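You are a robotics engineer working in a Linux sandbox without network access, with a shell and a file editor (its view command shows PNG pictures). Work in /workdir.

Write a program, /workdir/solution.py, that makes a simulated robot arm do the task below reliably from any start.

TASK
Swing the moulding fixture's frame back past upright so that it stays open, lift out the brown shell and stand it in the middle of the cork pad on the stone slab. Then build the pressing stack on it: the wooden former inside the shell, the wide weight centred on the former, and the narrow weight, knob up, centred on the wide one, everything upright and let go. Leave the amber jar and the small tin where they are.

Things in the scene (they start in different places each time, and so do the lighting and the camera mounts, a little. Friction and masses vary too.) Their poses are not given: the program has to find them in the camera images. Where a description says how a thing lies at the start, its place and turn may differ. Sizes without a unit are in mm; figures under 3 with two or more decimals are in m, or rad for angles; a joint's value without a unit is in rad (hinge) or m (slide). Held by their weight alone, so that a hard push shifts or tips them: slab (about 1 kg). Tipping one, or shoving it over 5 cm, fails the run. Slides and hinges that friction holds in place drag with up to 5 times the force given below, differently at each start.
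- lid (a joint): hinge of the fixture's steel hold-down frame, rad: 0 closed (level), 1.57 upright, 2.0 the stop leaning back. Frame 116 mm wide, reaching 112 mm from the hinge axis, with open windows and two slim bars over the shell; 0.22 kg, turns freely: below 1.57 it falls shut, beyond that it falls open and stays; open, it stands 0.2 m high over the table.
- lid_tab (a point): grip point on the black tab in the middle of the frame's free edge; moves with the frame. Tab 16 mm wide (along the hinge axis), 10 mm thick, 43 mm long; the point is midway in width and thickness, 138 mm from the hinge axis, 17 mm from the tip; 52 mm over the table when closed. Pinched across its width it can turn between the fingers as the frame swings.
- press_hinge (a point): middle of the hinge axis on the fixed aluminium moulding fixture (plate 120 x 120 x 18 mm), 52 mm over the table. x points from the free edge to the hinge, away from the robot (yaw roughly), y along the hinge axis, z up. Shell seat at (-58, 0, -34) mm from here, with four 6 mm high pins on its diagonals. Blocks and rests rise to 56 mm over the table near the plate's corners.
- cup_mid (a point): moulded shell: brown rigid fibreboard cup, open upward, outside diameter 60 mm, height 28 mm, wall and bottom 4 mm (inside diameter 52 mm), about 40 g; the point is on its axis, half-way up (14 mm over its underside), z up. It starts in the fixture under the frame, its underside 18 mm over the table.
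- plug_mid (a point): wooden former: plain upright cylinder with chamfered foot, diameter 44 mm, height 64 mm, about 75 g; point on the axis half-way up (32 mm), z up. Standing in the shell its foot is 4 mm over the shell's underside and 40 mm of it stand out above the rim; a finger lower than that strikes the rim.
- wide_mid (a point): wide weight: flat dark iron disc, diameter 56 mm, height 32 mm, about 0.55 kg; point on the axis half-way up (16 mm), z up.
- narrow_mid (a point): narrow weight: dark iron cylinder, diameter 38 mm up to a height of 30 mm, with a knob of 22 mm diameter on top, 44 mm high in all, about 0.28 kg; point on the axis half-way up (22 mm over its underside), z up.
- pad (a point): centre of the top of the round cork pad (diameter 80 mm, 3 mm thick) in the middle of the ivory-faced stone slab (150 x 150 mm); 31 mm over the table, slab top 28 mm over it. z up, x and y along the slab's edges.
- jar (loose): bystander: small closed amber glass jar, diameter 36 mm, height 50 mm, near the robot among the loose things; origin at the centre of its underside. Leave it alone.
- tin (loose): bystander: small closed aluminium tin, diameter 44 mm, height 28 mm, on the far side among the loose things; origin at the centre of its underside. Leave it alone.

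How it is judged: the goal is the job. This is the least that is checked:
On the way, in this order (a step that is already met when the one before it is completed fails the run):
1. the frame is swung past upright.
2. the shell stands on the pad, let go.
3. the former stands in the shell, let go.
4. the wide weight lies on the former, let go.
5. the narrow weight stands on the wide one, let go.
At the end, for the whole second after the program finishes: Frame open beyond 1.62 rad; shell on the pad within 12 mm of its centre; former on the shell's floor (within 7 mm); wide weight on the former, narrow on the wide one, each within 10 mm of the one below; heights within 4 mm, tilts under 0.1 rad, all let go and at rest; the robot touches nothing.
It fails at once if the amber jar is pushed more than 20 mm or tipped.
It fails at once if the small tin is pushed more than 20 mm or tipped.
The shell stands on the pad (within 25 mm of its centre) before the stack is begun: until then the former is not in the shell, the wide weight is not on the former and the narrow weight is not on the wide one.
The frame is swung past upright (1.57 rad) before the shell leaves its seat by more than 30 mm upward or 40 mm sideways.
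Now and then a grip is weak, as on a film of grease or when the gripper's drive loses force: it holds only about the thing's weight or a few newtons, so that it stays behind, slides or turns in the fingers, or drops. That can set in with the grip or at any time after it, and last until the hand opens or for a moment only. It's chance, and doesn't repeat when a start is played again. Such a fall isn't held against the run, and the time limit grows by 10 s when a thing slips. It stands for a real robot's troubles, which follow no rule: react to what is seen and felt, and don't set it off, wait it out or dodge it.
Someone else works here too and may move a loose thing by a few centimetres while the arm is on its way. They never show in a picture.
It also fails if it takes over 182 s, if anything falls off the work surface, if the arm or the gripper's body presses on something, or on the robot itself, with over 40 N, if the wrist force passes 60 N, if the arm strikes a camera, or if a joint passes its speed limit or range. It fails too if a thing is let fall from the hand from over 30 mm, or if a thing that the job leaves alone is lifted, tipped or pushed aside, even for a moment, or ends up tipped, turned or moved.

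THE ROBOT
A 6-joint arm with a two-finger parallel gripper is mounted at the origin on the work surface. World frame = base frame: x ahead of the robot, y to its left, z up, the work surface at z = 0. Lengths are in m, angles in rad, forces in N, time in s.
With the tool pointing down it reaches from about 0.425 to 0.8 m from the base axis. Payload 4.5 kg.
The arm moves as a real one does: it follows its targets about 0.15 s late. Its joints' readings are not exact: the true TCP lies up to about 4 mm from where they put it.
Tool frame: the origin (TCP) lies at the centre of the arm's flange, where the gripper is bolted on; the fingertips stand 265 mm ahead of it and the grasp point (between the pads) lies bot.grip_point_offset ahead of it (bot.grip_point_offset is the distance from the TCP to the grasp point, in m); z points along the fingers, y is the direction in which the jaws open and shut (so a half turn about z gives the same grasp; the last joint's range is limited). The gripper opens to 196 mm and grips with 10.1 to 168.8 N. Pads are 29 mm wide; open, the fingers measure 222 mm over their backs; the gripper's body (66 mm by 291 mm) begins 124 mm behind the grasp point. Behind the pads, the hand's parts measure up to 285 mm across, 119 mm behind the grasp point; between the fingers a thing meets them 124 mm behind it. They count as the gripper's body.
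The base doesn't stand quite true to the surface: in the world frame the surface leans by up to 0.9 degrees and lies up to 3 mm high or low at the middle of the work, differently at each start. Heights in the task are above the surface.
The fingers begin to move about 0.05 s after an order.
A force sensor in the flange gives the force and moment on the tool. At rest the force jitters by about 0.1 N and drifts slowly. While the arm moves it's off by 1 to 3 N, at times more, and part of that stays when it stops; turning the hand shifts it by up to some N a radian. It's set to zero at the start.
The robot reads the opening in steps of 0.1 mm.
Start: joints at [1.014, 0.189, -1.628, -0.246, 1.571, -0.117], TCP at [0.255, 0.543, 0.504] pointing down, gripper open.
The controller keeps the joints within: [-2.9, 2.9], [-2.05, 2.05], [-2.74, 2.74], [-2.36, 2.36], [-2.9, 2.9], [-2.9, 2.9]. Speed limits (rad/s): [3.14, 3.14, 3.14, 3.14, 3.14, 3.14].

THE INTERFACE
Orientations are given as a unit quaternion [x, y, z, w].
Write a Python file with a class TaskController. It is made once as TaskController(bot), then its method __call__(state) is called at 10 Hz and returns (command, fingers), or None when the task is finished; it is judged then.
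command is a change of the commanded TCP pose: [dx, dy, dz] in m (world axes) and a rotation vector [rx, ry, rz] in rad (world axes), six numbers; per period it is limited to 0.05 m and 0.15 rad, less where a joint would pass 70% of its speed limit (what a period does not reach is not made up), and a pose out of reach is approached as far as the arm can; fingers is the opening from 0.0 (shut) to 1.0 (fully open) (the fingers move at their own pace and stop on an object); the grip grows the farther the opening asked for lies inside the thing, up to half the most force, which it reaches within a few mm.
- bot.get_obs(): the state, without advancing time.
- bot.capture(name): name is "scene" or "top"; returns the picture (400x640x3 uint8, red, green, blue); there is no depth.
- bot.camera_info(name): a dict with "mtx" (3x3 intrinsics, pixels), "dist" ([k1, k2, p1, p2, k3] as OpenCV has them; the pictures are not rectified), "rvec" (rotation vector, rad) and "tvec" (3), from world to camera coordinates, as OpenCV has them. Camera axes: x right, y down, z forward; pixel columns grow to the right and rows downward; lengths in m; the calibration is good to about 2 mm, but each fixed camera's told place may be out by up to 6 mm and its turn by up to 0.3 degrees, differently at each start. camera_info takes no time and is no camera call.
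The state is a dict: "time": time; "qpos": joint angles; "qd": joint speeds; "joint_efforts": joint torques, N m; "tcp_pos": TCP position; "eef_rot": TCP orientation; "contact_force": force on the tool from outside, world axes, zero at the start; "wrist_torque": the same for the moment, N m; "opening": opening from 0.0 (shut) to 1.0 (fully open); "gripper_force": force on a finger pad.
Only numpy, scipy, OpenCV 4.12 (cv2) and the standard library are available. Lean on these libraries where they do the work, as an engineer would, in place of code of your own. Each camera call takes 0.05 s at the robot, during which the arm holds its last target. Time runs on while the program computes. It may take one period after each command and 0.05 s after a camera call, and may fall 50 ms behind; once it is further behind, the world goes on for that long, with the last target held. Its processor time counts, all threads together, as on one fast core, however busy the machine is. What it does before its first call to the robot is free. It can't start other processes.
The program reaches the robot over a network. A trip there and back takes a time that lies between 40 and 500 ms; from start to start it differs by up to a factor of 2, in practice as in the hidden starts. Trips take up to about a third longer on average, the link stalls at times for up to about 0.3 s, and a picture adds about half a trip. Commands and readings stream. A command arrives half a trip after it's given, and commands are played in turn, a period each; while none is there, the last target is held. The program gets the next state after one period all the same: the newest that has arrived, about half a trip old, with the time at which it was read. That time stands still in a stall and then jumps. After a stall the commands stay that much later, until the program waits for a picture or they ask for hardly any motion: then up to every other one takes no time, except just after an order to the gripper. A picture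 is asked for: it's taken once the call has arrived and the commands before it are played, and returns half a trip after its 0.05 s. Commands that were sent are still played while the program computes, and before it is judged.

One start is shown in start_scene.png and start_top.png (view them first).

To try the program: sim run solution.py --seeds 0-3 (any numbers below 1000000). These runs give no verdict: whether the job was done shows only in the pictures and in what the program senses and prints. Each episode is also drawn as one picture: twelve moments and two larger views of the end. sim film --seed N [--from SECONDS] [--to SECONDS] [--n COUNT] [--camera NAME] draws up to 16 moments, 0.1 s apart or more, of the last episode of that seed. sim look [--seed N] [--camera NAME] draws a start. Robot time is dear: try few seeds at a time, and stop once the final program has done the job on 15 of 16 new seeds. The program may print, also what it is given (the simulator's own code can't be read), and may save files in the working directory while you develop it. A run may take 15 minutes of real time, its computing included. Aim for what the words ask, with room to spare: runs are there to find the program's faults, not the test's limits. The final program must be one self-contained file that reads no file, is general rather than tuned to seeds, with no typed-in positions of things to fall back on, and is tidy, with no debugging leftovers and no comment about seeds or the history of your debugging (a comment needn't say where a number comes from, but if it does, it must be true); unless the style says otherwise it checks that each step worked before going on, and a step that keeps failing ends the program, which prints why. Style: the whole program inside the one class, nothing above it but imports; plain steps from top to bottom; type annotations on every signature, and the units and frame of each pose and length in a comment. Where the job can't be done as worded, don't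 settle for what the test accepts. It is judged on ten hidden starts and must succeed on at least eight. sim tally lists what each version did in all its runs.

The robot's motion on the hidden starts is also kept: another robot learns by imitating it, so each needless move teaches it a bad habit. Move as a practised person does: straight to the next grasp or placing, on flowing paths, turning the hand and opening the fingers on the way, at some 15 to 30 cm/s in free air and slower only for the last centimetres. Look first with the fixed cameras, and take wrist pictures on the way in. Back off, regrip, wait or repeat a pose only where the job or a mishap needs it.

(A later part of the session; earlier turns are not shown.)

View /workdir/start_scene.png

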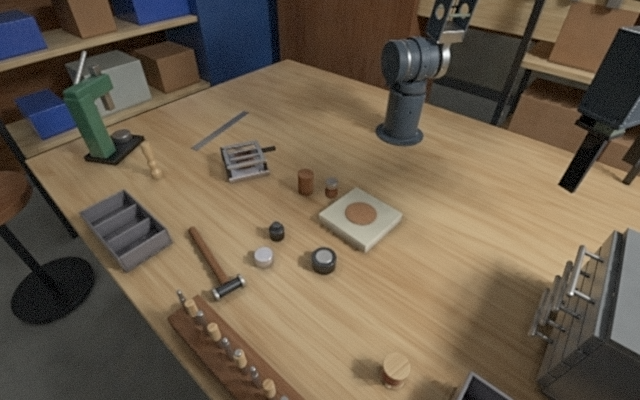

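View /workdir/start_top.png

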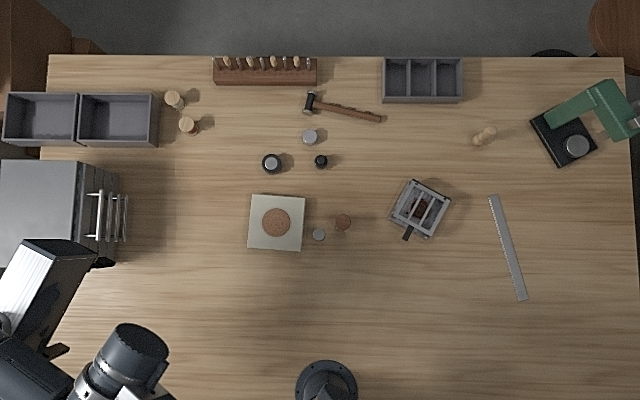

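```bash
cd /workdir && wc -l solution.py && sed -n 1,420p solution.py
```

```bash
cd /workdir && sed -n 420,760p solution.py
```

```bash
cd /workdir && sed -n '760,$p' solution.py
```

```text
1030 solution.py
from typing import Any, Generator, Optional

import cv2
import numpy as np
from scipy.optimize import least_squares
from scipy.spatial import KDTree
from scipy.spatial.transform import Rotation


class TaskController:
    """Opens the moulding fixture and builds the pressing stack on the cork pad.

    Lengths are in m, angles in rad, forces in N. Positions are in the world (base) frame unless
    a comment says otherwise. The hand's position is the point midway between its fingertips.
    The hand points down; its yaw is the heading of the tool's x axis (the jaws move across it).
    """

    # A step yields (command, fingers) once a period and may return a result.
    Step = Generator[tuple[np.ndarray, float], None, Any]

    PERIOD = 0.1  # s
    TIP = 0.265  # flange to fingertips, m along the tool's z
    STROKE = 0.196  # full opening, m
    SPEED, ACCELERATION = 0.28, 0.7  # in free air, m/s and m/s^2
    PAD_STIFFNESS = 38e3  # pad force per m that the opening exceeds the commanded one, N/m
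    TRIES = 4

    # The stack, bottom to top. All in m; heights are over the thing's underside.
    STACK = ("shell", "former", "wide", "narrow")
    WIDTH = {"shell": 0.060, "former": 0.044, "wide": 0.056, "narrow": 0.038,
             "tin": 0.044, "jar": 0.036}
    HEIGHT = {"shell": 0.028, "former": 0.064, "wide": 0.032, "narrow": 0.044,
              "tin": 0.028, "jar": 0.050, "slab": 0.031, "fixture": 0.056}
    GRIP_HEIGHT = {"shell": 0.009, "former": 0.032, "wide": 0.007, "narrow": 0.007}  # fingertips
    # Openings that grip with some 20 N (the faceted shell: across its flats), m.
    GRIP_OPENING = {"tab": 0.0155, "shell": 0.0577, "former": 0.0429, "wide": 0.0548, "narrow": 0.0369}
    # Height of each thing's underside over the table once it is stacked, m.
    LEVEL = {"shell": 0.031, "former": 0.035, "wide": 0.099, "narrow": 0.131}

    # Fixture frame: origin on the table under the shell's seat, x toward the hinge, z up; m.
    HINGE = np.array([0.058, 0.0, 0.052])
    SEAT_HEIGHT = 0.018
    TAB_RADIUS = 0.141  # where the tab is pinched, m from the hinge axis
    LID_STOP = 2.0  # rad

    # How things look from above: (tone, inner radius, outer radius, weight); radii in m.
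    RINGS = {
        "slab": [("grey", 0.046, 0.072, 1), ("grey", 0, 0.034, -1), ("dark", 0, 0.072, -2),
                 ("grey", 0.11, 0.12, -0.5)],
        "fixture": [("grey", 0.035, 0.056, 1), ("dark", 0, 0.02, 0.5), ("red", 0, 0.02, 0.5),
                    ("grey", 0.09, 0.1, -1)],
        "wide": [("dark", 0.02, 0.027, 1), ("dark", 0, 0.014, -0.7), ("grey", 0, 0.016, 0.7),
                 ("dark", 0.036, 0.044, -1)],
        "narrow": [("dark", 0, 0.017, 1.5), ("dark", 0.026, 0.034, -1.5), ("red", 0, 0.012, -0.5)],
        "tin": [("grey", 0, 0.021, 1.5), ("grey", 0.029, 0.037, -1.5), ("dark", 0, 0.02, -1)],
        "jar": [("grey", 0, 0.014, 1.5), ("grey", 0.021, 0.029, -1.5), ("dark", 0, 0.014, -1)],
        "former": [("red", 0, 0.019, 1.5), ("red", 0.028, 0.038, -2)],
        "shell": [("dark", 0, 0.024, 1), ("red", 0, 0.028, 0.5), ("dark", 0.038, 0.046, -1.5)],
    }
    # The least that a thing's outline scores in both cameras together when it is there.
    LEAST_SCORE = {"slab": 4.0, "fixture": 2.5, "wide": 5.0, "narrow": 4.0, "tin": 2.5, "jar": 2.0,
                   "former": 2.5, "shell": 2.5}
    # The tone that is stronger inside a thing's outline than around it.
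    FILL = {"shell": "dark", "former": "red", "wide": "dark", "narrow": "dark", "tin": "grey",
            "jar": "grey", "slab": "grey", "fixture": "grey", "body": "grey",
            "fingers": "dark", "tab": "dark"}
    CELL = 0.004  # pitch of the plan-view grid, m

    # Expected size of the errors that are estimated on the way: each camera's turn (rad) and
    # place (m), the table's height (m) and slopes, the hand's radial, tangential and vertical
    # offset (m) and its radial and tangential lean (rad).
    ERROR_SIZE = np.array(([0.003] * 3 + [0.004] * 3) * 2 + [0.003, 0.008, 0.008]
                          + [0.0015, 0.001, 0.0015, 0.003, 0.003])

    def __init__(self, bot: Any) -> None:
        self.bot = bot
        self.state: dict = {}
        self.steps = self.job()
        # What is commanded: fingertip position (m, as the arm reads it), yaw (rad), opening (m).
        self.goal, self.yaw, self.gap = np.zeros(3), 0.0, self.STROKE
        self.lean = 0.0  # of the hand about the jaws' axis, the flange toward the tool's x; rad
        self.lookout = (self.goal, self.yaw)  # a hand pose that leaves both cameras a free view
        self.speed = 0.0  # with which the last path ended, m/s
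        self.lift_forces = [0.0]  # the latest upward forces on the hand, N
        self.held: Optional[str] = None
        self.weak_grip = False  # whether the pad force has sagged since the last grip
        self.stacked = 0  # how many things of the stack are in place
        self.trouble = ""
        self.lost_at: Optional[np.ndarray] = None  # where the hand was when a grip failed, m
        self.mishaps: dict[str, int] = {}
        self.just_surveyed = False
        # What is known of the things. at: (x, y) in m; base: underside over the table in m.
        self.at: dict[str, np.ndarray] = {}
        self.base = {name: 0.0 for name in self.HEIGHT} | {"shell": self.SEAT_HEIGHT}
        self.turn = {name: 0.0 for name in self.HEIGHT}  # yaw, rad
        self.lying: set[str] = set()  # fallen things; their yaw points from foot to top
        self.lid = 0.0  # rad
        self.clutter = np.zeros((0, 3))  # unknown things on the table: x, y and top, m
        self.error = np.zeros(len(self.ERROR_SIZE))
        self.marks: list[tuple] = []  # sightings of things: camera, name, height (m), pixel
        self.hand_marks: list[tuple] = []  # of the hand: camera, point (m), lever (m), pixel
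        self.usual_score: dict[str, float] = {}  # of each thing, seen from the side
        self.last_view: dict = {}  # the latest picture from the side
        self.cameras: dict[str, dict] = {}
        self.grid = np.dstack(np.meshgrid(np.arange(0.26, 0.96, self.CELL),
                                          np.arange(-0.56, 0.56, self.CELL), indexing="ij"))

    def __call__(self, state: dict) -> Optional[tuple[np.ndarray, float]]:
        self.state = state
        try:
            return next(self.steps, None)
        except RuntimeError as reason:
            print(f"Stopped: {reason}")
            return None

    # ------------------------------------------------------------------ the job

    def job(self) -> Step:
        self.goal, self.yaw = self.lookout = self.hand_pose()
        self.survey()
        yield from self.make_room_for_frame()
        while self.stacked < len(self.STACK):
            yield from self.open_frame()
            name = self.STACK[self.stacked]
            if not (yield from self.pick(name)) or not (yield from self.stack(name)):
                yield from self.recover(name)
            elif self.stacked == len(self.STACK) and not (yield from self.withdraw()):
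                yield from self.recover(name)
        print("The stack is built.")

    def make_room_for_frame(self) -> Step:
        """Sets aside anything that the hand could no longer reach under the open frame."""
        for name in self.STACK[1:]:
            while self.room_with_frame_open(name, self.at[name]) < 0.01:
                spot = self.parking_place(name)
                if not (yield from self.pick(name)) or not (yield from self.set_down(name, spot)):
                    yield from self.recover(name)

    def open_frame(self) -> Step:
        """While the frame is shut: pinches the tab and swings the frame back to its stop."""
        while self.lid == 0:
            yield from self.travel(self.tab_grip(0.0) + [0, 0, 0.035], self.turn["fixture"], 0.04)
            yield from self.observe(None, both=True)
            yield from self.descend(self.tab_grip(0.0))
            swung = yield from self.grip("tab")
            if swung:
                arc = [self.tab_grip(angle) for angle in np.linspace(0, self.LID_STOP - 0.08, 40)]
                swung = yield from self.follow(arc, 0.18)
                yield from self.wait(2)
            # With the tab still between the pads up here, the frame is past upright.
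            swung = swung and self.holding()
            yield from self.release(0.05)
            self.lid = self.LID_STOP
            if not swung:
                self.trouble = "the tab slipped out of the fingers"
                yield from self.recover("frame")

    def pick(self, name: str) -> Step:
        """Takes hold of a thing from above; returns whether it is in the hand."""
        gap = self.WIDTH[name] + 0.026
        over = self.HEIGHT[name] - self.GRIP_HEIGHT[name] + 0.025  # fingertips 25 mm over its top
        if np.linalg.norm(self.at[name] - self.at["fixture"]) < 0.005:  # between the seat's pins
            yield from self.travel(self.grip_point(name), self.turn["fixture"], gap, over)
        else:
            for _ in range(3):
                aim = self.grip_point(name)
                yaw, room = self.best_yaw(name, aim, gap)
                if room < 0.003:
                    raise RuntimeError(f"there is no room for the hand around the {name}")
                yield from self.travel(aim + [0, 0, over], yaw, gap)
                seen = yield from self.observe(name, both=name == "former" or not self.hand_marks)
                if not seen and not self.just_surveyed:
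                    self.trouble = f"the {name} is not where it was"
                    return False
                pose = np.r_[self.grip_point(name), yaw][None]
                room_now = self.clearance(pose, gap, self.neighbours(name, aim))[0]
                if np.linalg.norm(pose[0, :3] - aim) < 0.01 and room_now > min(room - 0.003, 0.01):
                    break
            else:
                self.trouble = f"the {name} does not keep still"
                return False
            yield from self.descend(self.grip_point(name))
        self.just_surveyed = False
        return (yield from self.grip(name))

    def stack(self, name: str) -> Step:
        """Puts the held thing on top of the stack; returns whether it came to stand there."""
        below = self.STACK[self.stacked - 1] if self.stacked else "slab"
        over = self.base[below] + self.HEIGHT[below] - self.LEVEL[name] + 0.025
        end = self.hand_point(name, self.at[below], self.LEVEL[name])
        yaw = self.best_yaw(name, end, self.WIDTH[name] + 0.018)[0]
        # The bare slab may be moved at any time; a stack that was just seen needs no second look.
        checked = self.stacked > 0 and self.evidence(self.last_view, below, self.at[below]) > 1.8
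        if not (yield from self.travel(end + [0, 0, over], yaw, self.gap, end_speed=0.08 * checked)):
            return False
        if not checked:
            seen = yield from self.observe(None if self.stacked else "slab", both=False)
            if self.stacked:
                seen = self.evidence(self.last_view, below, self.at[below]) > 1.0
            if not seen and name not in self.mishaps:
                self.trouble = f"the {below} is not where it was"
                return False
        if not (yield from self.lower(name, self.at[below], self.LEVEL[name])):
            return False
        self.stacked += 1
        return True

    def set_down(self, name: str, spot: np.ndarray) -> Step:
        """Stands the held thing on the table at spot (x, y in m); returns whether it did."""
        end = self.hand_point(name, spot, 0.0)
        yaw = self.best_yaw(name, end, self.WIDTH[name] + 0.018)[0]
        return ((yield from self.travel(end + [0, 0, 0.03], yaw, self.gap, end_speed=0.08))
                and (yield from self.lower(name, spot, 0.0)))

    def lower(self, name: str, spot: np.ndarray, base: float) -> Step:
        """Lowers the held thing at spot (x, y in m) until it stands, base m over the table."""
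        end = self.hand_point(name, spot, base)
        if np.linalg.norm((end - self.goal)[:2]) > 0.006:
            yield from self.follow([np.r_[end[:2], self.goal[2]]])
        early = yield from self.touch_down(end)
        if not self.holding():
            self.trouble = f"the {name} slipped out of the fingers"
            return False
        if early is None or (name == "former" and early > 0.015 and self.on_rim(spot, base, early)):
            self.trouble = f"the {name} did not seat"
            return False
        yield from self.release(self.WIDTH[name] + 0.018)
        self.move_thing(name, spot)
        self.base[name] = base
        return True

    def withdraw(self) -> Step:
        """Lifts the hand off the stack; returns whether the top weight is seen in its place."""
        yield from self.follow([self.goal + [0, 0, 0.08]])
        yield from self.wait(2)
        name = self.STACK[-1]
        self.trouble = f"the {name} is not seen on the stack"
        return self.evidence(self.look("scene"), name, self.at[name]) > 1.5

    def recover(self, name: str) -> Step:
        """After a mishap: empties the hand and, if need be, steps aside to take stock."""
        print(f"{self.state['time']:.1f} s: {self.trouble}")
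        self.mishaps[name] = self.mishaps.get(name, 0) + 1
        if self.holding():
            yield from self.set_down(name, self.parking_place(name))
        if self.holding():
            raise RuntimeError(f"{self.trouble}, and it cannot be set down")
        if self.mishaps[name] >= self.TRIES:
            raise RuntimeError(f"{self.trouble}, after {self.TRIES} tries")
        yield from self.release(max(self.gap, self.WIDTH.get(name, 0.02) + 0.026))
        lost_at, self.lost_at = self.lost_at, None
        if lost_at is not None and name in self.STACK and self.mishaps[name] == 1:
            if np.all(np.abs(lost_at - self.grip_point(name)) < [0.007, 0.007, 0.055]):
                return  # it stayed behind where it stood
        yield from self.travel(*self.lookout, self.gap)
        yield from self.wait(2)
        self.take_stock()
        for fallen in sorted(self.lying):
            if not (yield from self.stand_up(fallen)):
                yield from self.release(self.WIDTH[fallen] + 0.026)
                yield from self.lean_hand(0.0)
                yield from self.recover(fallen)
                return

    def stand_up(self, name: str) -> Step:
        """Turns a thing that lies on its side back onto its foot; returns whether that worked.

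        It is laid across the arm's reach, retaken with the hand leaning toward its top, and
        comes upright as the hand leans over to the other side.
        """
        radius, heading, gap = self.WIDTH[name] / 2, self.turn[name], self.WIDTH[name] + 0.026
        side = 1 if np.cos(heading) > 0 else -1  # the top lies along the tool's x axis or against it
        yaw = np.arctan(np.tan(heading))
        spot = self.at[name] + 0.003 * np.array([np.cos(heading), np.sin(heading)])
        tips = self.reading(self.on_table(spot, self.base[name] + radius - 0.005))
        if self.clearance(np.r_[tips, yaw][None], gap, self.neighbours(name, tips))[0] < 0.002:
            raise RuntimeError(f"there is no room for the hand around the fallen {name}")
        yield from self.travel(tips, yaw, gap, 0.05)
        spot, yaw = self.turning_place(name)
        tips = self.reading(self.on_table(spot, radius - 0.005))
        self.trouble = f"the {name} could not be stood up"
        if not ((yield from self.grip(name))
                and (yield from self.travel(tips + [0, 0, 0.03], yaw, self.gap, end_speed=0.08))
                and (yield from self.touch_down(tips)) is not None):
            return False
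        yield from self.release(self.WIDTH[name] + 0.014)
        yield from self.lean_hand(side * np.pi / 4)
        if not ((yield from self.grip(name)) and (yield from self.follow([self.goal + [0, 0, 0.04]]))):
            return False
        yield from self.lean_hand(-side * np.pi / 4)
        yield from self.wait(4)
        self.weak_grip = True  # how far its foot sticks out is known only roughly
        standing = self.reading(self.on_table(spot, self.HEIGHT[name] / 2 - 0.005))
        if (yield from self.touch_down(np.r_[self.goal[:2], standing[2]])) is None or not self.holding():
            return False
        yield from self.release(gap)
        yield from self.lean_hand(0.0)
        self.lying.remove(name)
        self.move_thing(name, spot + side * 0.006 * np.array([np.cos(yaw), np.sin(yaw)]))
        self.base[name], self.just_surveyed = 0.0, False
        self.usual_score[name] = self.LEAST_SCORE[name] * 0.9
        return True

    # ------------------------------------------------------------------ moving

    def hand_pose(self) -> tuple[np.ndarray, float]:
        """Fingertip position (m) and yaw (rad) as the arm reads them."""
        axes = Rotation.from_quat(self.state["eef_rot"]).as_matrix()
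        return self.state["tcp_pos"] + self.TIP * axes[:, 2], np.arctan2(axes[1, 0], axes[0, 0])

    def sync(self) -> None:
        """With the arm at rest, takes its reading as the commanded position."""
        if np.abs(self.state["qd"]).max() < 0.015:
            self.goal = self.hand_pose()[0]

    def step(self, position: np.ndarray, yaw: float, lean: Optional[float] = None) -> Step:
        """Commands a fingertip position (m), yaw and lean (rad) for one period."""
        lean = self.lean if lean is None else lean
        old, new = (Rotation.from_euler("yz", angles) for angles in ([self.lean, self.yaw], [lean, yaw]))
        stem = [0, 0, self.TIP]  # fingertips to flange, m, with the hand straight down
        command = np.r_[position + new.apply(stem) - self.goal - old.apply(stem),
                        (new * old.inv()).as_rotvec()]
        self.goal, self.yaw, self.lean = np.array(position), yaw, lean
        yield command, self.gap / self.STROKE
        self.lift_forces = self.lift_forces[-8:] + [self.state["contact_force"][2]]
        due = min(self.PAD_STIFFNESS * (self.state["opening"] * self.STROKE - self.gap), 27)
        self.weak_grip |= self.held is not None and self.state["gripper_force"] < 0.7 * due

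    def wait(self, periods: int) -> Step:
        for _ in range(periods):
            yield from self.step(self.goal, self.yaw)

    def timed(self, path: np.ndarray, limit: np.ndarray, end_speed: float = 0.0) -> np.ndarray:
        """Resamples a dense path (rows x, y, z, yaw) once a period; limit is in m/s per row."""
        moves = np.diff(path, axis=0) * [1, 1, 1, 0.2]  # a radian counts as 0.2 m
        length = np.maximum(np.linalg.norm(moves, axis=1), 1e-7)
        bend = np.linalg.norm(np.diff(moves / length[:, None], axis=0), axis=1) / length[1:]
        speed = np.minimum(limit, np.r_[self.speed, np.sqrt(1 / np.maximum(bend, 1e-3)), end_speed])
        self.speed = end_speed
        for i, ds in enumerate(length):
            speed[i + 1] = min(speed[i + 1], np.sqrt(speed[i] ** 2 + 2 * self.ACCELERATION * ds))
        for i, ds in reversed(list(enumerate(length))):
            speed[i] = min(speed[i], np.sqrt(speed[i + 1] ** 2 + 2 * self.ACCELERATION * ds))
        time = np.r_[0, np.cumsum(2 * length / (speed[:-1] + speed[1:]))]
        ticks = np.linspace(0, time[-1], int(time[-1] / self.PERIOD) + 2)[1:]
        return np.column_stack([np.interp(ticks, time, column) for column in path.T])

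    def play(self, rows: np.ndarray, gap: Optional[float] = None, clear: float = 0.0) -> Step:
        """Commands rows (x, y, z, yaw), setting the fingers to gap (m) on the way.

        The fingers wait until the arm, which lags, is really above the height clear (m).
        Returns False, after braking, if what was in the fingers is lost.
        """
        for row in rows:
            tips = self.hand_pose()[0]
            if self.held and not self.holding():
                self.trouble, self.lost_at = f"the {self.held} slipped out of the fingers", tips
                self.speed = 0.0
                yield from self.step((self.goal + row[:3]) / 2, self.yaw)
                return False
            if gap is not None and (tips[2] > clear or np.linalg.norm((tips - rows[0, :3])[:2]) > 0.05):
                self.gap = gap
            yield from self.step(row[:3], row[3])
        self.gap = self.gap if gap is None else gap
        return True

    def follow(self, points: list[np.ndarray], speed: float = SPEED) -> Step:
        """Moves through fingertip positions (m) at up to speed (m/s) without turning the hand."""
        points = np.array(points if len(points) > 1 else np.linspace(self.goal, points[0], 30))
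        path = np.c_[points, np.full(len(points), self.yaw)]
        return (yield from self.play(self.timed(path, np.full(len(path), speed))))

    def lean_hand(self, lean: float) -> Step:
        """Leans the hand to lean (rad) about the line between the pads."""
        pad = [0, 0, self.TIP - self.bot.grip_point_offset]  # fingertips to grasp point, m
        pivot = self.goal + Rotation.from_euler("yz", [self.lean, self.yaw]).apply(pad)
        u = np.linspace(0, 1, int(abs(lean - self.lean) / 0.06) + 2)[1:]
        for angle in self.lean + (lean - self.lean) * (3 * u ** 2 - 2 * u ** 3):
            tips = pivot - Rotation.from_euler("yz", [angle, self.yaw]).apply(pad)
            yield from self.step(tips, self.yaw, angle)

    def glide(self, end: np.ndarray) -> np.ndarray:
        """A path (m) down to end that takes up any sideways correction first."""
        u = np.linspace(0, 1, 30)[:, None]
        return self.goal + np.c_[1 - (1 - u) ** 4, 1 - (1 - u) ** 4, u] * (end - self.goal)

    def descend(self, end: np.ndarray) -> Step:
        """Lowers the open hand to end (m)."""
        yield from self.follow(list(self.glide(end)), 0.12)

    def travel(self, end: np.ndarray, yaw: float, gap: float, lead_in: float = 0.0,
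               end_speed: float = 0.0) -> Step:
        """Rises clear, arches over what stands in the way and comes down on end (m).

        The hand turns to yaw (rad) and opens to gap (m) on the way. The last lead_in m are
        vertical and slow; end_speed is in m/s. Returns False if a held thing is lost.
        """
        cloud = self.obstacles(self.held)
        hang = self.GRIP_HEIGHT[self.held] if self.held else 0.0
        near = np.linalg.norm(cloud[:, :2] - self.goal[:2], axis=1) < 0.036
        start = self.goal + [0, 0, 0.03 if self.held else 0.005]
        start[2] = max(start[2], cloud[near, 2].max(initial=0) + hang + 0.004)
        finish = end + [0, 0, lead_in]
        u = np.linspace(0, 1, 60)[:, None]
        ease = 3 * u ** 2 - 2 * u ** 3
        for top in max(start[2], finish[2]) + np.arange(0.02, 0.3, 0.015):
            arch = np.c_[start[:2] + ease * (finish - start)[:2],
                         (1 - u) ** 3 * start[2] + 3 * u * (1 - u) * top + u ** 3 * finish[2],
                         self.yaw + ease * (yaw - self.yaw)]
            room = self.clearance(arch[::2], max(gap, self.gap), cloud, self.held)
            wanted = np.minimum(room[0] + 0.08 * u[::2, 0], room[-1] + 0.08 * u[::-2, 0])
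            if np.all(room > np.minimum(wanted, 0.028) - 0.002):
                break
        rise = np.linspace(np.r_[self.goal, self.yaw], arch[0], 10, endpoint=False)
        drop = np.linspace(arch[-1], np.r_[end, yaw], 13)[1:13 if lead_in else 1]
        path = np.vstack([rise, arch, drop])
        limit = np.r_[np.full(len(path) - len(drop), self.SPEED), np.full(len(drop), 0.12)]
        return (yield from self.play(self.timed(path, limit, end_speed), gap, start[2] - 0.004))

    def touch_down(self, end: np.ndarray) -> Step:
```

```text
    def touch_down(self, end: np.ndarray) -> Step:
        """Comes down on end (m) until the held thing is felt to rest on something.

        Returns how far above end that was (m), or None if nothing was met.
        """
        rest = np.median(self.lift_forces)
        for _ in range(3):
            stop = end[2] + 0.0015 if self.goal[2] > end[2] + 0.002 else self.goal[2] - 0.0005
            path = np.c_[self.glide(np.r_[end[:2], stop]), np.full(30, self.yaw)]
            # After a weak grip the thing may hang lower, so the whole way is taken gently.
            limit = np.minimum(0.015 if self.weak_grip else 0.08, 0.007 + 5 * (path[:, 2] - stop))
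            creep = path[-1] - np.outer(np.arange(1, 13), [0, 0, 0.0007, 0])
            rows, self.speed = np.vstack([self.timed(path, limit, 0.007), creep]), 0.0
            for row in rows:
                if self.state["contact_force"][2] - rest > 4.5 or not self.holding():
                    break
                yield from self.step(row[:3], self.yaw)
            else:
                return None
            height = self.hand_pose()[0][2]
            yield from self.step(np.r_[self.goal[:2], height - 0.0004], self.yaw)
            if height < end[2] + 0.003 or not self.holding():
                return height - end[2]
            # Too soon: a real contact is felt again just below, a jolt of the arm is not.
            yield from self.wait(3)
            for _ in range(12):
                if self.state["contact_force"][2] - rest > 2.5:
                    return self.hand_pose()[0][2] - end[2]
                yield from self.step(self.goal - [0, 0, 0.0007], self.yaw)
        return None

    def holding(self) -> bool:
        """Whether something keeps the fingers from closing to the commanded opening."""
        apart = self.state["opening"] * self.STROKE - self.gap > 0.00025
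        return self.held is not None and (apart or self.state["gripper_force"] > 1)

    def grip(self, name: str) -> Step:
        """Closes the fingers on a thing; returns whether the pads bear on it at its width."""
        yield from self.wait(1)
        self.gap = self.GRIP_OPENING[name]
        for _ in range(15):
            yield from self.wait(1)
            excess = self.state["opening"] * self.STROKE - self.gap
            if excess < 0.003 and self.state["gripper_force"] > 10:
                self.held, self.weak_grip = name, False
                return True
        self.trouble = f"the fingers got no firm hold of the {name}"
        if 0.00025 < excess < 0.003:  # it is there, but the grip is weak
            self.lost_at = self.hand_pose()[0]
        return False

    def release(self, gap: float) -> Step:
        """Opens the fingers to gap (m)."""
        self.gap, self.held = gap, None
        for _ in range(10):
            yield from self.wait(1)
            if self.state["opening"] * self.STROKE > gap - 0.012:
                return

    # ------------------------------------------------------------------ geometry

    @staticmethod
    def drum(radius: float, *heights: float) -> np.ndarray:
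        """Vertices of an upright cylinder or, with one height, a disc; m."""
        angle = np.linspace(0, 2 * np.pi, 32, endpoint=False)
        return np.vstack([np.c_[radius * np.cos(angle), radius * np.sin(angle), np.full(32, z)]
                          for z in heights])

    @staticmethod
    def box(xs: Any, ys: Any, zs: Any) -> np.ndarray:
        """All combinations of the given coordinates (m), as points."""
        return np.array([(x, y, z) for x in xs for y in ys for z in zs], float)

    def shape(self, name: str) -> list[np.ndarray]:
        """A thing's convex parts as they show in pictures; m from the middle of its underside."""
        drum, box = self.drum, self.box
        if name == "fixture":
            frame = [box((-0.1105, 0.004), (-0.058, 0.058), [0.0035]),
                     box((-0.1535, -0.1105), (-0.007, 0.007), (-0.005, 0.005)),
                     box((-0.1005, -0.011), (-0.0465, 0.0465), [0.0035]),
                     box((-0.1005, -0.011), (0.0135, 0.02), [0.0035]),
                     box((-0.1005, -0.011), (-0.02, -0.0135), [0.0035])]
            return [self.swung(part, self.lid) for part in frame]
        if name == "slab":
            return [box((-0.075, 0.075), (-0.075, 0.075), [0.028]), drum(0.041, 0.031)]
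        if name == "shell":
            return [drum(0.0255, 0.028), drum(0.0295, 0.028)]
        radius, *rest = {"former": (0.022, 0.001, 0.064, 0.0215, 0.064),
                         "wide": (0.027, 0.001, 0.031, 0.0185, 0.0315),
                         "narrow": (0.018, 0.001, 0.031, 0.0095, 0.031, 0.042),
                         "tin": (0.021, 0.001, 0.027, 0.0205, 0.027),
                         "jar": (0.015, 0.045, 0.0495, 0.017, 0.001, 0.0175)}[name]
        parts = [drum(radius, *rest[:2]), drum(*rest[2:])]
        if name in self.lying:
            if name == "former":  # only its chamfer tells its foot from its top
                parts = [np.vstack([drum(0.019, 0), drum(0.022, 0.003, 0.064)])]
            middle, over = [0, 0, self.HEIGHT[name] / 2], Rotation.from_rotvec([0, np.pi / 2, 0])
            parts = [over.apply(part - middle) + [0, 0, self.WIDTH[name] / 2] for part in parts]
        return parts

    def swung(self, points: np.ndarray, angle: float) -> np.ndarray:
        """Points of the frame (m from the hinge, frame shut) in the fixture's frame at angle."""
        return Rotation.from_rotvec([0, angle, 0]).apply(points) + self.HINGE

    def on_table(self, spot: np.ndarray, height: Any, error: Any = None) -> np.ndarray:
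        """The world point(s) at (x, y) in m and the given height (m) over the table."""
        level, *slope = (self.error if error is None else error)[12:15]
        z = level + (spot - [0.55, 0]) @ slope + height
        return np.concatenate([spot, np.asarray(z)[..., None]], axis=-1)

    def posed(self, name: str, points: np.ndarray, spot: Any = None) -> np.ndarray:
        """Points of a thing's own frame in the world, the thing being at spot (x, y); m."""
        spot = self.at[name] if spot is None else spot
        lean = Rotation.from_rotvec([self.error[14], -self.error[13], 0])
        turn = lean * Rotation.from_rotvec([0, 0, self.turn[name]])
        return turn.apply(points) + self.on_table(spot, self.base[name])

    def parts(self, name: str, spot: Any = None) -> list[np.ndarray]:
        return [self.posed(name, part, spot) for part in self.shape(name)]

    def arm_error(self, points: np.ndarray, lever: Any, error: np.ndarray) -> np.ndarray:
        """True minus read position (m) of points of the hand, lever m above the fingertips."""
        radial = points * [1, 1, 0] / np.linalg.norm(points[..., :2], axis=-1, keepdims=True)
        across = radial[..., [1, 0, 2]] * [-1, 1, 0]
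        return (radial * (error[15] + lever * error[18]) + across * (error[16] + lever * error[19])
                + [0, 0, error[17]])

    def reading(self, point: np.ndarray) -> np.ndarray:
        """What the arm reads (m) when its fingertips are at the given world point."""
        return point - self.arm_error(point, 0.0, self.error)

    def hand_point(self, name: str, spot: np.ndarray, base: float) -> np.ndarray:
        """Fingertip position (m) that holds a thing at spot (x, y), base m over the table."""
        return self.reading(self.on_table(spot, base + self.GRIP_HEIGHT[name]))

    def grip_point(self, name: str) -> np.ndarray:
        """Fingertip position (m) for taking hold of a thing where it stands."""
        return self.hand_point(name, self.at[name], self.base[name])

    def tab_grip(self, angle: float) -> np.ndarray:
        """Fingertip position (m) that puts the pads on the tab with the frame at angle (rad)."""
        tab = self.posed("fixture", self.swung(np.array([-self.TAB_RADIUS, 0, 0]), angle))
        return self.reading(tab - [0, 0, self.TIP - self.bot.grip_point_offset])

    def obstacles(self, *skip: Optional[str]) -> np.ndarray:
        """Points (m) on the top of everything that stands on the table, but for those to skip."""
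        side = np.linspace(-1, 1, 11)
        frame = np.vstack([self.box(np.linspace(-0.112, 0, 8), 0.058 * side, [0]),
                           self.box((-0.155, -0.14, -0.125), (-0.008, 0.008), (-0.005, 0.005))])
        corners = self.box((-0.06, -0.045, 0.045, 0.06), (-0.06, -0.045, 0.045, 0.06), [0.056])
        clouds = [self.posed("fixture", np.vstack([self.swung(frame, self.lid), corners])),
                  self.posed("slab", self.box(0.075 * side, 0.075 * side, [0.028]))]
        for name, width in self.WIDTH.items():
            if name not in skip and name in self.at:
                top = np.vstack([self.drum(width / 2, 0), self.drum(width / 4, 0)[::4]])
                clouds.append(self.posed(name, top + [0, 0, self.HEIGHT[name]]))
        return np.vstack(clouds)

    def neighbours(self, name: str, point: np.ndarray) -> np.ndarray:
        """The obstacles (m) for the hand that holds a thing at point (m), less what is under it."""
        cloud = self.obstacles(name, *self.STACK[:self.stacked])
        return cloud[cloud[:, 2] > point[2] - self.GRIP_HEIGHT[name] + 0.004]

    def clearance(self, poses: np.ndarray, gap: float, cloud: np.ndarray,
                  held: Optional[str] = None) -> np.ndarray:
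        """Least distance (m) from the hand at each pose (x, y, z, yaw) to the cloud's columns."""
        dx, dy, dz = np.moveaxis(cloud[None] - poses[:, None, :3], 2, 0)
        cos, sin = np.cos(poses[:, 3:]), np.sin(poses[:, 3:])
        x, y = np.abs(dx * cos + dy * sin), np.abs(dy * cos - dx * sin)  # hand frame, m
        beyond = [(x - 0.0145, y - gap / 2 - 0.016, -dz), (x - 0.033, y - 0.146, 0.128 - dz)]
        if held:
            beyond.append((np.hypot(x, y) - self.WIDTH[held] / 2, 0 * y,
                           -dz - self.GRIP_HEIGHT[held]))
        beyond = np.array(beyond)
        distance = np.linalg.norm(np.maximum(beyond, 0), axis=1) + np.minimum(beyond.max(axis=1), 0)
        return distance.min(axis=(0, 2), initial=1.0)

    def best_yaw(self, name: str, point: np.ndarray, gap: float) -> tuple[float, float]:
        """The yaw (rad) for the hand at point (m), and the clearance (m) that it leaves."""
        yaws = np.arange(-1.3, 1.9, 0.05)
        poses = np.c_[np.tile(point, (len(yaws), 1)), yaws]
        room = self.clearance(poses, gap, self.neighbours(name, point))
        sight = np.arctan2(*(self.cameras["scene"]["place"] - point)[1::-1])
        cost = (8 * np.maximum(1 - room / 0.022, 0) ** 2 + 0.25 * np.abs(yaws - self.yaw)
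                + 0.5 * np.sin(yaws - sight) ** 4 * (self.held is None))
        clutter = self.clutter[np.linalg.norm(self.clutter[:, :2] - point[:2], axis=1) < 0.08]
        cost += 3 * np.clip(1 - self.clearance(poses, gap, clutter) / 0.014, 0, 1.3) ** 2
        return yaws[cost.argmin()], room[cost.argmin()]

    def room_with_frame_open(self, name: str, spot: np.ndarray) -> float:
        """Clearance (m) of the hand around a thing at spot (x, y in m) once the frame is open."""
        lid, self.lid = self.lid, self.LID_STOP
        room = self.best_yaw(name, self.hand_point(name, spot, 0.0), self.WIDTH[name] + 0.026)[1]
        self.lid = lid
        return room

    def free_spots(self, name: str, margin: float) -> np.ndarray:
        """Places (x, y in m) in easy reach with margin m around a thing, nearest to it first."""
        spots = self.grid[::4, ::4].reshape(-1, 2)
        spots = spots[(np.abs(np.linalg.norm(spots, axis=1) - 0.57) < 0.12) & (np.abs(spots[:, 1]) < 0.24)]
        distance = KDTree(np.vstack([self.obstacles(name), self.clutter])[:, :2]).query(spots)[0]
        spots = spots[distance > self.WIDTH[name] / 2 + margin]
        origin = self.goal[:2] if self.held else self.at[name]
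        return spots[np.argsort(np.linalg.norm(spots - origin, axis=1))]

    def parking_place(self, name: str) -> np.ndarray:
        """The nearest place (x, y in m) on the table where a thing can stand and be retaken."""
        for spot in self.free_spots(name, 0.03):
            if self.room_with_frame_open(name, spot) > 0.02:
                return spot
        raise RuntimeError(f"there is no free place for the {name}")

    def turning_place(self, name: str) -> tuple[np.ndarray, float]:
        """The nearest place (x, y in m) where the hand can lean both ways, and its yaw (rad)."""
        cloud = self.obstacles(name)
        for spot in self.free_spots(name, 0.04):
            bearing = np.arctan2(spot[1], spot[0])
            yaw = bearing + np.copysign(np.pi / 2, self.yaw - bearing)
            tips = self.on_table(spot, 0.012)
            # The obstacles as the leaning hand sees them: m, x and y the hand's, z up along it.
            seen = np.vstack([Rotation.from_euler("yz", [lean, yaw]).inv().apply(cloud - tips)
                              for lean in np.linspace(-np.pi / 4, np.pi / 4, 5)])
            inward = seen[:, 1] * np.sign(yaw - bearing) > -0.07
            in_wrists_way = inward & (seen[:, 2] > 0.28) & (np.abs(seen[:, 0]) < 0.08)
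            room = self.clearance(np.zeros((1, 4)), self.WIDTH[name] + 0.026, seen)[0]
            if room > 0.012 and not in_wrists_way.any():
                return spot, yaw
        raise RuntimeError(f"there is no room to stand the {name} up")

    # ------------------------------------------------------------------ seeing

    def project(self, camera: str, points: np.ndarray, error: Any = None) -> np.ndarray:
        """Pixels of world points (m), with the camera's pose corrected."""
        error = self.error if error is None else error
        turn, shift = error[:12].reshape(2, 2, 3)[int(camera == "scene")]
        info = self.cameras[camera]
        axes = cv2.Rodrigues(turn)[0] @ info["axes"]
        local = (points - info["place"] - shift) @ axes.T
        ray = local[..., :2] / local[..., 2:]
        k1, k2, _, _, k3 = info["dist"]
        r2 = (ray ** 2).sum(axis=-1, keepdims=True)
        ray = ray * (1 + r2 * (k1 + r2 * (k2 + r2 * k3)))
        return ray * np.diag(info["mtx"])[:2] + info["mtx"][:2, 2]

    def look(self, camera: str) -> dict:
        """Takes a picture: its tones against the table's, its gradients and what the hand hides."""
        if camera not in self.cameras:
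            info = self.bot.camera_info(camera)
            axes = cv2.Rodrigues(np.asarray(info["rvec"], float))[0]
            self.cameras[camera] = dict(info, axes=axes, place=-axes.T @ info["tvec"])
        image = self.bot.capture(camera)
        self.state = self.bot.get_obs()
        rgb = cv2.GaussianBlur(image.astype(np.float32), (0, 0), 0.6)
        if "table" not in self.cameras[camera]:
            self.cameras[camera]["table"] = np.log(self.bare_table(camera, image) + 8)
        ratio = np.log(rgb + 8) - self.cameras[camera]["table"]
        light, red = cv2.split(cv2.transform(ratio, np.float32([[1 / 3] * 3, [5, -5, 0]])))
        opponent = cv2.transform(rgb, np.float32([[0.3, 0.59, 0.11], [1.5, -1.5, 0], [0.4, 0.4, -0.8]]))
        picture = {"camera": camera, "clear": np.ones(image.shape[:2], np.float32),
                   "dark": np.clip(-2 * light - 0.5, 0, 1), "red": np.clip(2.5 * red, 0, 1),
                   "grey": np.clip(-2.5 * red - 0.25, 0, 1),
                   "du": cv2.Scharr(opponent, -1, 1, 0, scale=1 / 32),
                   "dv": cv2.Scharr(opponent, -1, 0, 1, scale=1 / 32)}
        if self.at:
            self.sight_hand(picture)
        return picture

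    def bare_table(self, camera: str, image: np.ndarray) -> np.ndarray:
        """What the picture would show of the wood with nothing on it."""
        pixels = self.project(camera, self.on_table(self.grid[::4, ::4], 0.0)).astype(np.float32)
        wood = np.median(cv2.remap(image, pixels, None, cv2.INTER_NEAREST), axis=(0, 1))
        small = cv2.resize(image, None, fx=0.25, fy=0.25, interpolation=cv2.INTER_AREA)
        small[np.ptp(np.log((small + 8.0) / (wood + 8)), axis=2) > 0.18] = wood
        return cv2.resize(cv2.medianBlur(small, 31), image.shape[1::-1]).astype(np.float32)

    def sight_hand(self, picture: dict) -> None:
        """Notes where the hand shows in a picture and masks it there."""
        camera, half = picture["camera"], self.state["opening"] * self.STROKE / 2
        # Tool frame, m.
        body = [self.box((-0.033, 0.033), (-0.145, 0.145), (-0.001, 0.121))]
        fingers = [np.vstack([self.box((-0.0135, 0.0135), side * (half + np.array([0.0015, 0.0115])), [0.262]),
                              self.box((-0.01, 0.01), side * (half + np.array([0.002, 0.0165])), [0.15])])
                   for side in (1, -1)]
        tool = Rotation.from_quat(self.state["eef_rot"])
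        still = np.abs(self.state["qd"]).max() < 0.06
        for name, parts, depth in [("body", body, 0.06), ("fingers", fingers, 0.23)]:
            point, lever = self.state["tcp_pos"] + tool.apply([0, 0, depth]), self.TIP - depth
            offset = self.arm_error(point, lever, self.error)
            parts = [self.state["tcp_pos"] + tool.apply(part) + offset for part in parts]
            if name == "body" or camera == "scene":
                shift, score = self.fit(picture, name, parts, 8 if len(self.hand_marks) < 3 else 3)
                if score > 1.5 and still and not (name == "fingers" and self.held):
                    pixel = self.project(camera, point + offset) + shift
                    self.hand_marks.append((camera, point, lever, pixel))
                self.hide(picture, parts)
        if self.held:
            foot = self.state["tcp_pos"] + tool.apply([0, 0, self.TIP + self.GRIP_HEIGHT[self.held]])
            self.hide(picture, [foot + offset + self.drum(self.WIDTH[self.held] / 2, 0, self.HEIGHT[self.held])])

    def hide(self, picture: dict, parts: list[np.ndarray]) -> None:
        """Masks convex parts (world, m) in a picture."""
        for part in parts:
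            pixels = np.round(self.project(picture["camera"], part)).astype(np.int32)
            hull = cv2.convexHull(pixels)
            cv2.fillConvexPoly(picture["clear"], hull, 0)
            cv2.polylines(picture["clear"], [hull], True, 0, 3)

    def outline(self, camera: str, parts: list[np.ndarray], pitch: float) -> list[np.ndarray]:
        """Pixels, pitch apart, on the outlines of convex parts; their outward normals; part numbers."""
        found = []
        for number, part in enumerate(parts):
            hull = cv2.convexHull(self.project(camera, part).astype(np.float32))[:, 0]
            edge = np.roll(hull, -1, axis=0) - hull
            length = np.linalg.norm(edge, axis=1)
            run = np.r_[0, np.cumsum(length)]
            count = np.clip(int(run[-1] / pitch), 8, 120)
            along = (np.arange(count) + 0.5) * run[-1] / count
            i = np.searchsorted(run, along) - 1
            tangent = edge[i] / length[i, None]
            found.append((hull[i] + tangent * (along - run[i])[:, None],
                          tangent[:, ::-1] * [1, -1], np.full(count, number)))
        return [np.concatenate(column).astype(np.float32) for column in zip(*found)]

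    def match(self, picture: dict, name: str, outline: list[np.ndarray], shifts: np.ndarray,
              use_tone: bool = True) -> np.ndarray:
        """How well the picture bears out an outline at each shift (pixels)."""
        points, normal, part = outline
        pixels = points + shifts[:, None].astype(np.float32)
        du, dv, clear = (cv2.remap(picture[key], pixels, None, cv2.INTER_LINEAR)
                         for key in ("du", "dv", "clear"))
        across = du * normal[:, :1] + dv * normal[:, 1:]
        along = du * normal[:, 1:] - dv * normal[:, :1]
        score = (np.log1p(np.einsum("ijk,ijk->ij", across, across) / 25)
                 - 0.5 * np.log1p(np.einsum("ijk,ijk->ij", along, along) / 25))
        if use_tone and self.FILL[name]:
            inside, outside = (cv2.remap(picture[self.FILL[name]], pixels + side * normal, None,
                                         cv2.INTER_LINEAR) for side in (-2.0, 2.5))
            score += 2.5 * (inside - outside) * ((part == 0) | (name == "fingers"))
        return (score * clear).sum(axis=1) / np.maximum(clear.sum(axis=1), 0.5 * len(points))

    @staticmethod
```

```text
    @staticmethod
    def square(reach: float, pitch: float) -> np.ndarray:
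        """A square grid of 2-D offsets around zero."""
        line = np.arange(-reach, reach + pitch / 2, pitch)
        return np.dstack(np.meshgrid(line, line)).reshape(-1, 2)

    def fit(self, picture: dict, name: str, parts: list[np.ndarray],
            reach: int) -> tuple[np.ndarray, float]:
        """The shift (pixels, up to reach) at which parts (world, m) fit best, and its score."""
        outline = self.outline(picture["camera"], parts, 1.5)
        shifts = self.square(reach, 1)
        shift = shifts[self.match(picture, name, outline, shifts).argmax()]
        for span, pitch in ((0.75, 0.25), (0.15, 0.075)):
            shifts = shift + self.square(span, pitch)
            shift = shifts[self.match(picture, name, outline, shifts, False).argmax()]
        return shift, self.match(picture, name, outline, shift[None])[0]

    def sight(self, picture: dict, name: str, spot: np.ndarray,
              reach: int) -> tuple[np.ndarray, float, tuple]:
        """Fits a thing near spot (x, y in m); returns its place, the score and the sighting."""
        camera, parts = picture["camera"], self.parts(name, spot)
        shift, score = self.fit(picture, name, parts, reach)
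        middle = np.mean([part[:, 2].mean() for part in parts]) - self.on_table(spot, 0.0)[2]
        pixels = self.project(camera, self.on_table(spot + [[0, 0], [0.01, 0], [0, 0.01]], middle))
        moved = np.linalg.solve((pixels[1:] - pixels[0]).T / 0.01, shift)
        return spot + moved, score, (camera, name, middle, pixels[0] + shift)

    def plan(self, picture: dict, height: float) -> dict[str, np.ndarray]:
        """A picture's tones laid out on the grid, height m over the table."""
        pixels = self.project(picture["camera"], self.on_table(self.grid, height)).astype(np.float32)
        return {tone: cv2.remap(picture[tone], pixels, None, cv2.INTER_LINEAR)
                for tone in ("dark", "red", "grey")}

    def candidates(self, top: dict, scene: dict, name: str, free: np.ndarray) -> list[np.ndarray]:
        """The likeliest places (x, y in m) of a thing among the free grid cells."""
        tones = self.plan(top, self.HEIGHT[name])
        likeness = np.zeros(free.shape)
        for tone, inner, outer, weight in self.RINGS[name]:
            n = int(outer / self.CELL)
            radius = np.hypot(*np.mgrid[-n:n + 1, -n:n + 1]) * self.CELL
            ring = ((radius >= inner) & (radius <= outer)).astype(np.float32)
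            likeness += weight * cv2.filter2D(tones[tone], -1, ring / ring.sum())
        if name == "former":  # faint from above, but plainly red from the side at every height
            side = np.minimum(self.plan(scene, 0.015)["red"], self.plan(scene, 0.05)["red"])
            likeness += 1.5 * cv2.blur(side, (7, 7))
        likeness[~free] = 0
        spots = []
        while likeness.max() > 0.2 and len(spots) < (5 if name in self.WIDTH else 1):
            spots.append(self.grid.reshape(-1, 2)[likeness.argmax()])
            likeness[np.linalg.norm(self.grid - spots[-1], axis=2) < 0.035] = 0
        return spots

    def pose_thing(self, name: str, base: float, heading: Optional[float]) -> None:
        """Sets a thing base m over the table: standing, or lying with its top toward heading (rad)."""
        self.base[name] = base
        self.lying.discard(name)
        if heading is not None:
            self.lying.add(name)
            self.turn[name] = heading

    def find(self, top: dict, scene: dict, name: str, guesses: list[tuple]) -> float:
        """Settles on the guess that both cameras bear out best; returns its score.

        A guess is a place (x, y in m), a height over the table (m) and a heading (rad) if lying.
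        """
        found = []
        for spot, base, heading in guesses:
            self.pose_thing(name, base, heading)
            spot, from_above, top_mark = self.sight(top, name, spot, 5)
            _, from_side, scene_mark = self.sight(scene, name, spot, 2 if self.error.any() else 7)
            marks = [top_mark, scene_mark] if from_side > 1.2 else [top_mark]
            score = from_above + from_side - 0.5 * (heading is not None)  # in doubt, it stands
            found.append((score, from_side, spot, base, heading, marks))
        if not found or max(entry[0] for entry in found) < self.LEAST_SCORE[name]:
            raise RuntimeError(f"the {name} is not to be seen in a pose that it can be taken from")
        score, self.usual_score[name], spot, base, heading, marks = max(found, key=lambda entry: entry[0])
        self.pose_thing(name, base, heading)
        self.move_thing(name, spot)
        self.marks += marks
        return score

    def find_turn(self, top: dict, name: str, spot: np.ndarray, span: float) -> np.ndarray:
        """Fits a thing's yaw, within span (rad) of straight ahead; returns its (x, y) in m."""
        self.turn[name] = 0.0
        for span, step, pitch, shifts in [(span, 0.06, 3.0, self.square(5, 1)),
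                                          (0.05, 0.004, 1.3, self.square(0.5, 0.25))]:
            yaws, scores = self.turn[name] + np.arange(-span, span + step / 2, step), []
            for yaw in yaws:
                self.turn[name] = yaw
                outline = self.outline("top", self.parts(name, spot), pitch)
                scores.append(self.match(top, name, outline, shifts, False).max())
            self.turn[name] = yaws[np.argmax(scores)]
            spot = self.sight(top, name, spot, 5)[0]
        return spot

    def away_from(self, names: list[str], margin: float) -> np.ndarray:
        """The grid cells near the arm's reach that lie margin m clear of the named things."""
        free = np.abs(np.linalg.norm(self.grid, axis=2) - 0.61) < 0.27
        for name in names:
            radius = self.WIDTH.get(name, 0.13) / 2
            free &= np.linalg.norm(self.grid - self.at[name], axis=2) > radius + margin
        return free

    def survey(self) -> None:
        """Finds everything on the table with both cameras."""
        top, scene = self.look("top"), self.look("scene")
        order = ["slab", "fixture", "wide", "narrow", "tin", "jar", "former"]
        for i, name in enumerate(order):
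            spots = self.candidates(top, scene, name, self.away_from(order[:i], 0.02))
            if name not in self.WIDTH:
                spots = [self.find_turn(top, name, spot, 1.2) for spot in spots]
            self.find(top, scene, name, [(spot, 0.0, None) for spot in spots])
            if name in ("tin", "former"):  # the faint things come last, with the cameras agreed
                self.calibrate()
        tones = self.plan(top, 0.02)
        odd = (cv2.blur(tones["red"], (3, 3)) > 0.55) | (tones["grey"] > 0.7) | (tones["dark"] > 0.95)
        spots = self.grid[cv2.morphologyEx(odd.astype(np.uint8), cv2.MORPH_OPEN, np.ones((3, 3))) > 0]
        unknown = KDTree(self.obstacles()[:, :2]).query(spots)[0] > 0.016
        self.clutter = self.on_table(spots[unknown], 0.03)

    def take_stock(self) -> None:
        """Finds out anew how the frame stands, how much of the stack there is and what is where."""
        top, scene = self.look("top"), self.look("scene")
        tab_scores = {}
        for angle in (0.0, self.LID_STOP):
            self.lid = angle
            tab_scores[angle] = self.fit(top, "tab", self.parts("fixture")[1:2], 1)[1]
        self.lid = max(tab_scores, key=tab_scores.get)
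        if not self.stacked:
            self.track(scene, "slab", 0.6)
        top_level, self.stacked, found = self.stacked, 0, ["tin", "jar"]
        for level in reversed(range(0 if self.lid else 1, len(self.STACK))):
            name = self.STACK[level]
            due = self.at[self.STACK[level - 1] if level else "slab"]
            taken = found + ["shell"] * (0 < level and 0 < top_level)
            guesses = self.loose_guesses(top, scene, name, self.away_from(taken, 0.012))
            # A dark mouth shows that the shell is empty.
            empty = sum(self.evidence(view, "shell", self.at["shell"]) for view in (top, scene)) > 4.3
            if level <= top_level and not (name == "former" and empty):
                guesses.append((due, self.LEVEL[name], None))
            if name == "shell":
                guesses.append((self.at["fixture"], self.SEAT_HEIGHT, None))
            best = self.find(top, scene, name, guesses)
            found.append(name)
            if level <= top_level and self.base[name] == self.LEVEL[name]:
                # It stands on the stack, so all below it stand. It is retaken unless centred.
                self.stacked = level
                if self.evidence(top, name, due) + self.evidence(scene, name, due) > best - 0.5:
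                    self.stacked += 1
                    if name == "narrow":  # dark on dark, its sightings would only mislead
                        self.marks = [mark for mark in self.marks if mark[1] != name]
                break
        self.calibrate()
        self.just_surveyed = True

    def loose_guesses(self, top: dict, scene: dict, name: str, free: np.ndarray) -> list[tuple]:
        """Guesses, as find takes them, for a thing that may have fallen on the free grid cells."""
        spots = self.candidates(top, scene, name, free)
        guesses = [(spot, self.surface(spot), None) for spot in spots]
        for spot, base, _ in guesses[:2] if name in ("former", "narrow") else []:
            self.pose_thing(name, base, 0.0)
            spot = self.find_turn(top, name, spot, np.pi / 2)
            guesses += [(spot, base, self.turn[name] + flip) for flip in (0, np.pi)]
        return guesses

    def surface(self, spot: np.ndarray) -> float:
        """Height (m) over the table of what a thing at spot (x, y in m) would stand on."""
        for name, half, height in (("slab", 0.075, 0.028), ("fixture", 0.06, self.SEAT_HEIGHT)):
            local = Rotation.from_rotvec([0, 0, -self.turn[name]]).apply(np.r_[spot - self.at[name], 0])
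            if np.abs(local).max() < half:
                on_pad = name == "slab" and np.linalg.norm(local) < 0.04
                return self.HEIGHT["slab"] if on_pad else height
        return 0.0

    def observe(self, target: Optional[str], both: bool) -> Step:
        """With the hand at rest, refines the calibration and follows things that were moved.

        Returns whether the target was seen.
        """
        yield from self.wait(2)
        scene = self.last_view = self.look("scene")
        if both:
            self.look("top")
        self.calibrate()
        self.sync()
        fixed = ("fixture", target, self.held) + (self.stacked > 0) * ("slab",) + self.STACK[:self.stacked]
        for name in self.usual_score:
            if name not in fixed:
                self.track(scene, name, 0.85)
        return target is None or self.track(scene, target, 0.6)

    def track(self, scene: dict, name: str, sure: float) -> bool:
        """Follows a thing that someone may have moved; returns whether it was seen.

        A new place is believed if it earns the share sure of the thing's usual score.
        """
        usual, spot = self.usual_score[name], self.at[name]
        there, score, _ = self.sight(scene, name, spot, 2)
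        if score > 0.85 * usual and np.linalg.norm(there - spot) < 0.004:
            return True
        view = dict(scene, clear=scene["clear"].copy())
        for other, width in self.WIDTH.items():
            if other not in (name, self.held):
                self.hide(view, [self.posed(other, self.drum(width / 2, 0, self.HEIGHT[other]))])
        stayed = max(self.evidence(picture, name, spot, 0.5) for picture in (scene, view))
        there = self.sight(view, name, spot, 28 if name == "slab" else 22)[0]
        there, best, mark = self.sight(view, name, there, 3)
        if np.linalg.norm(there - spot) < 0.006 or best < max(sure * usual, stayed + 0.3):
            return stayed > 0.5 * usual
        self.move_thing(name, there)
        self.marks.append(mark)
        return True

    def evidence(self, picture: dict, name: str, spot: np.ndarray, slack: float = 1.0) -> float:
        """How well a picture bears out that a thing is within slack pixels of spot (x, y in m)."""
        outline = self.outline(picture["camera"], self.parts(name, spot), 1.5)
        return self.match(picture, name, outline, self.square(slack, 0.5)).max()

    def on_rim(self, spot: np.ndarray, base: float, early: float) -> bool:
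        """Whether the former, felt early m too soon, rests that far over base (m) at spot (x, y).

        If it does not, it has only slid down between the fingers.
        """
        self.held = None  # so that it is not masked
        scene, scores = self.look("scene"), []
        self.held = "former"
        for height in (base, base + early):
            self.base["former"] = height
            scores.append(self.evidence(scene, "former", spot))
        return scores[1] > scores[0]

    def move_thing(self, name: str, spot: np.ndarray) -> None:
        """Puts a thing at spot (x, y in m); its old sightings still serve the calibration."""
        earlier = f"{name} {len(self.at)}"
        if any(mark[1] == name for mark in self.marks):
            self.at[earlier] = self.at[name]
            self.marks = [(camera, earlier if seen == name else seen, *rest)
                          for camera, seen, *rest in self.marks]
        self.at[name] = np.array(spot)

    def calibrate(self) -> None:
        """Adjusts cameras, table, arm and things together so that all sightings agree."""
        names = sorted({mark[1] for mark in self.marks})
        count = len(self.error)
        camera, name, height, pixel = map(np.array, zip(*self.marks))
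        index = np.searchsorted(names, name)
        point, lever = np.zeros((0, 3)), np.zeros(0)
        if self.hand_marks:
            seen_by, point, lever, hand_pixel = map(np.array, zip(*self.hand_marks))
            camera, pixel = np.r_[camera, seen_by], np.vstack([pixel, hand_pixel])

        def residuals(values: np.ndarray) -> np.ndarray:
            error, spots = values[:count], values[count:].reshape(-1, 2)
            points = np.vstack([self.on_table(spots[index], height, error),
                                point + self.arm_error(point, lever[:, None], error)])
            miss = (np.where((camera == "top")[:, None], self.project("top", points, error),
                             self.project("scene", points, error)) - pixel).ravel() / 0.3
            miss = 2 * np.sign(miss) * np.sqrt(np.log1p((miss / 2) ** 2))  # discounts outliers
            return np.r_[miss, error / self.ERROR_SIZE]

        guess = np.concatenate([self.error] + [self.at[name] for name in names])
        values = least_squares(residuals, guess, method="lm", x_scale=0.003, ftol=1e-3).x
        # What the arm has put down stays where the arm read it.
        for placed in set(self.WIDTH) & set(self.at) - set(names):
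            spot = self.on_table(self.at[placed], 0.0)
            change = self.arm_error(spot, 0.0, values[:count]) - self.arm_error(spot, 0.0, self.error)
            self.at[placed] = self.at[placed] + change[:2]
        self.error = values[:count]
        self.at.update(zip(names, values[count:].reshape(-1, 2)))
        if "shell" not in names and self.base["shell"] == self.SEAT_HEIGHT:
            self.at["shell"] = self.at["fixture"]
```

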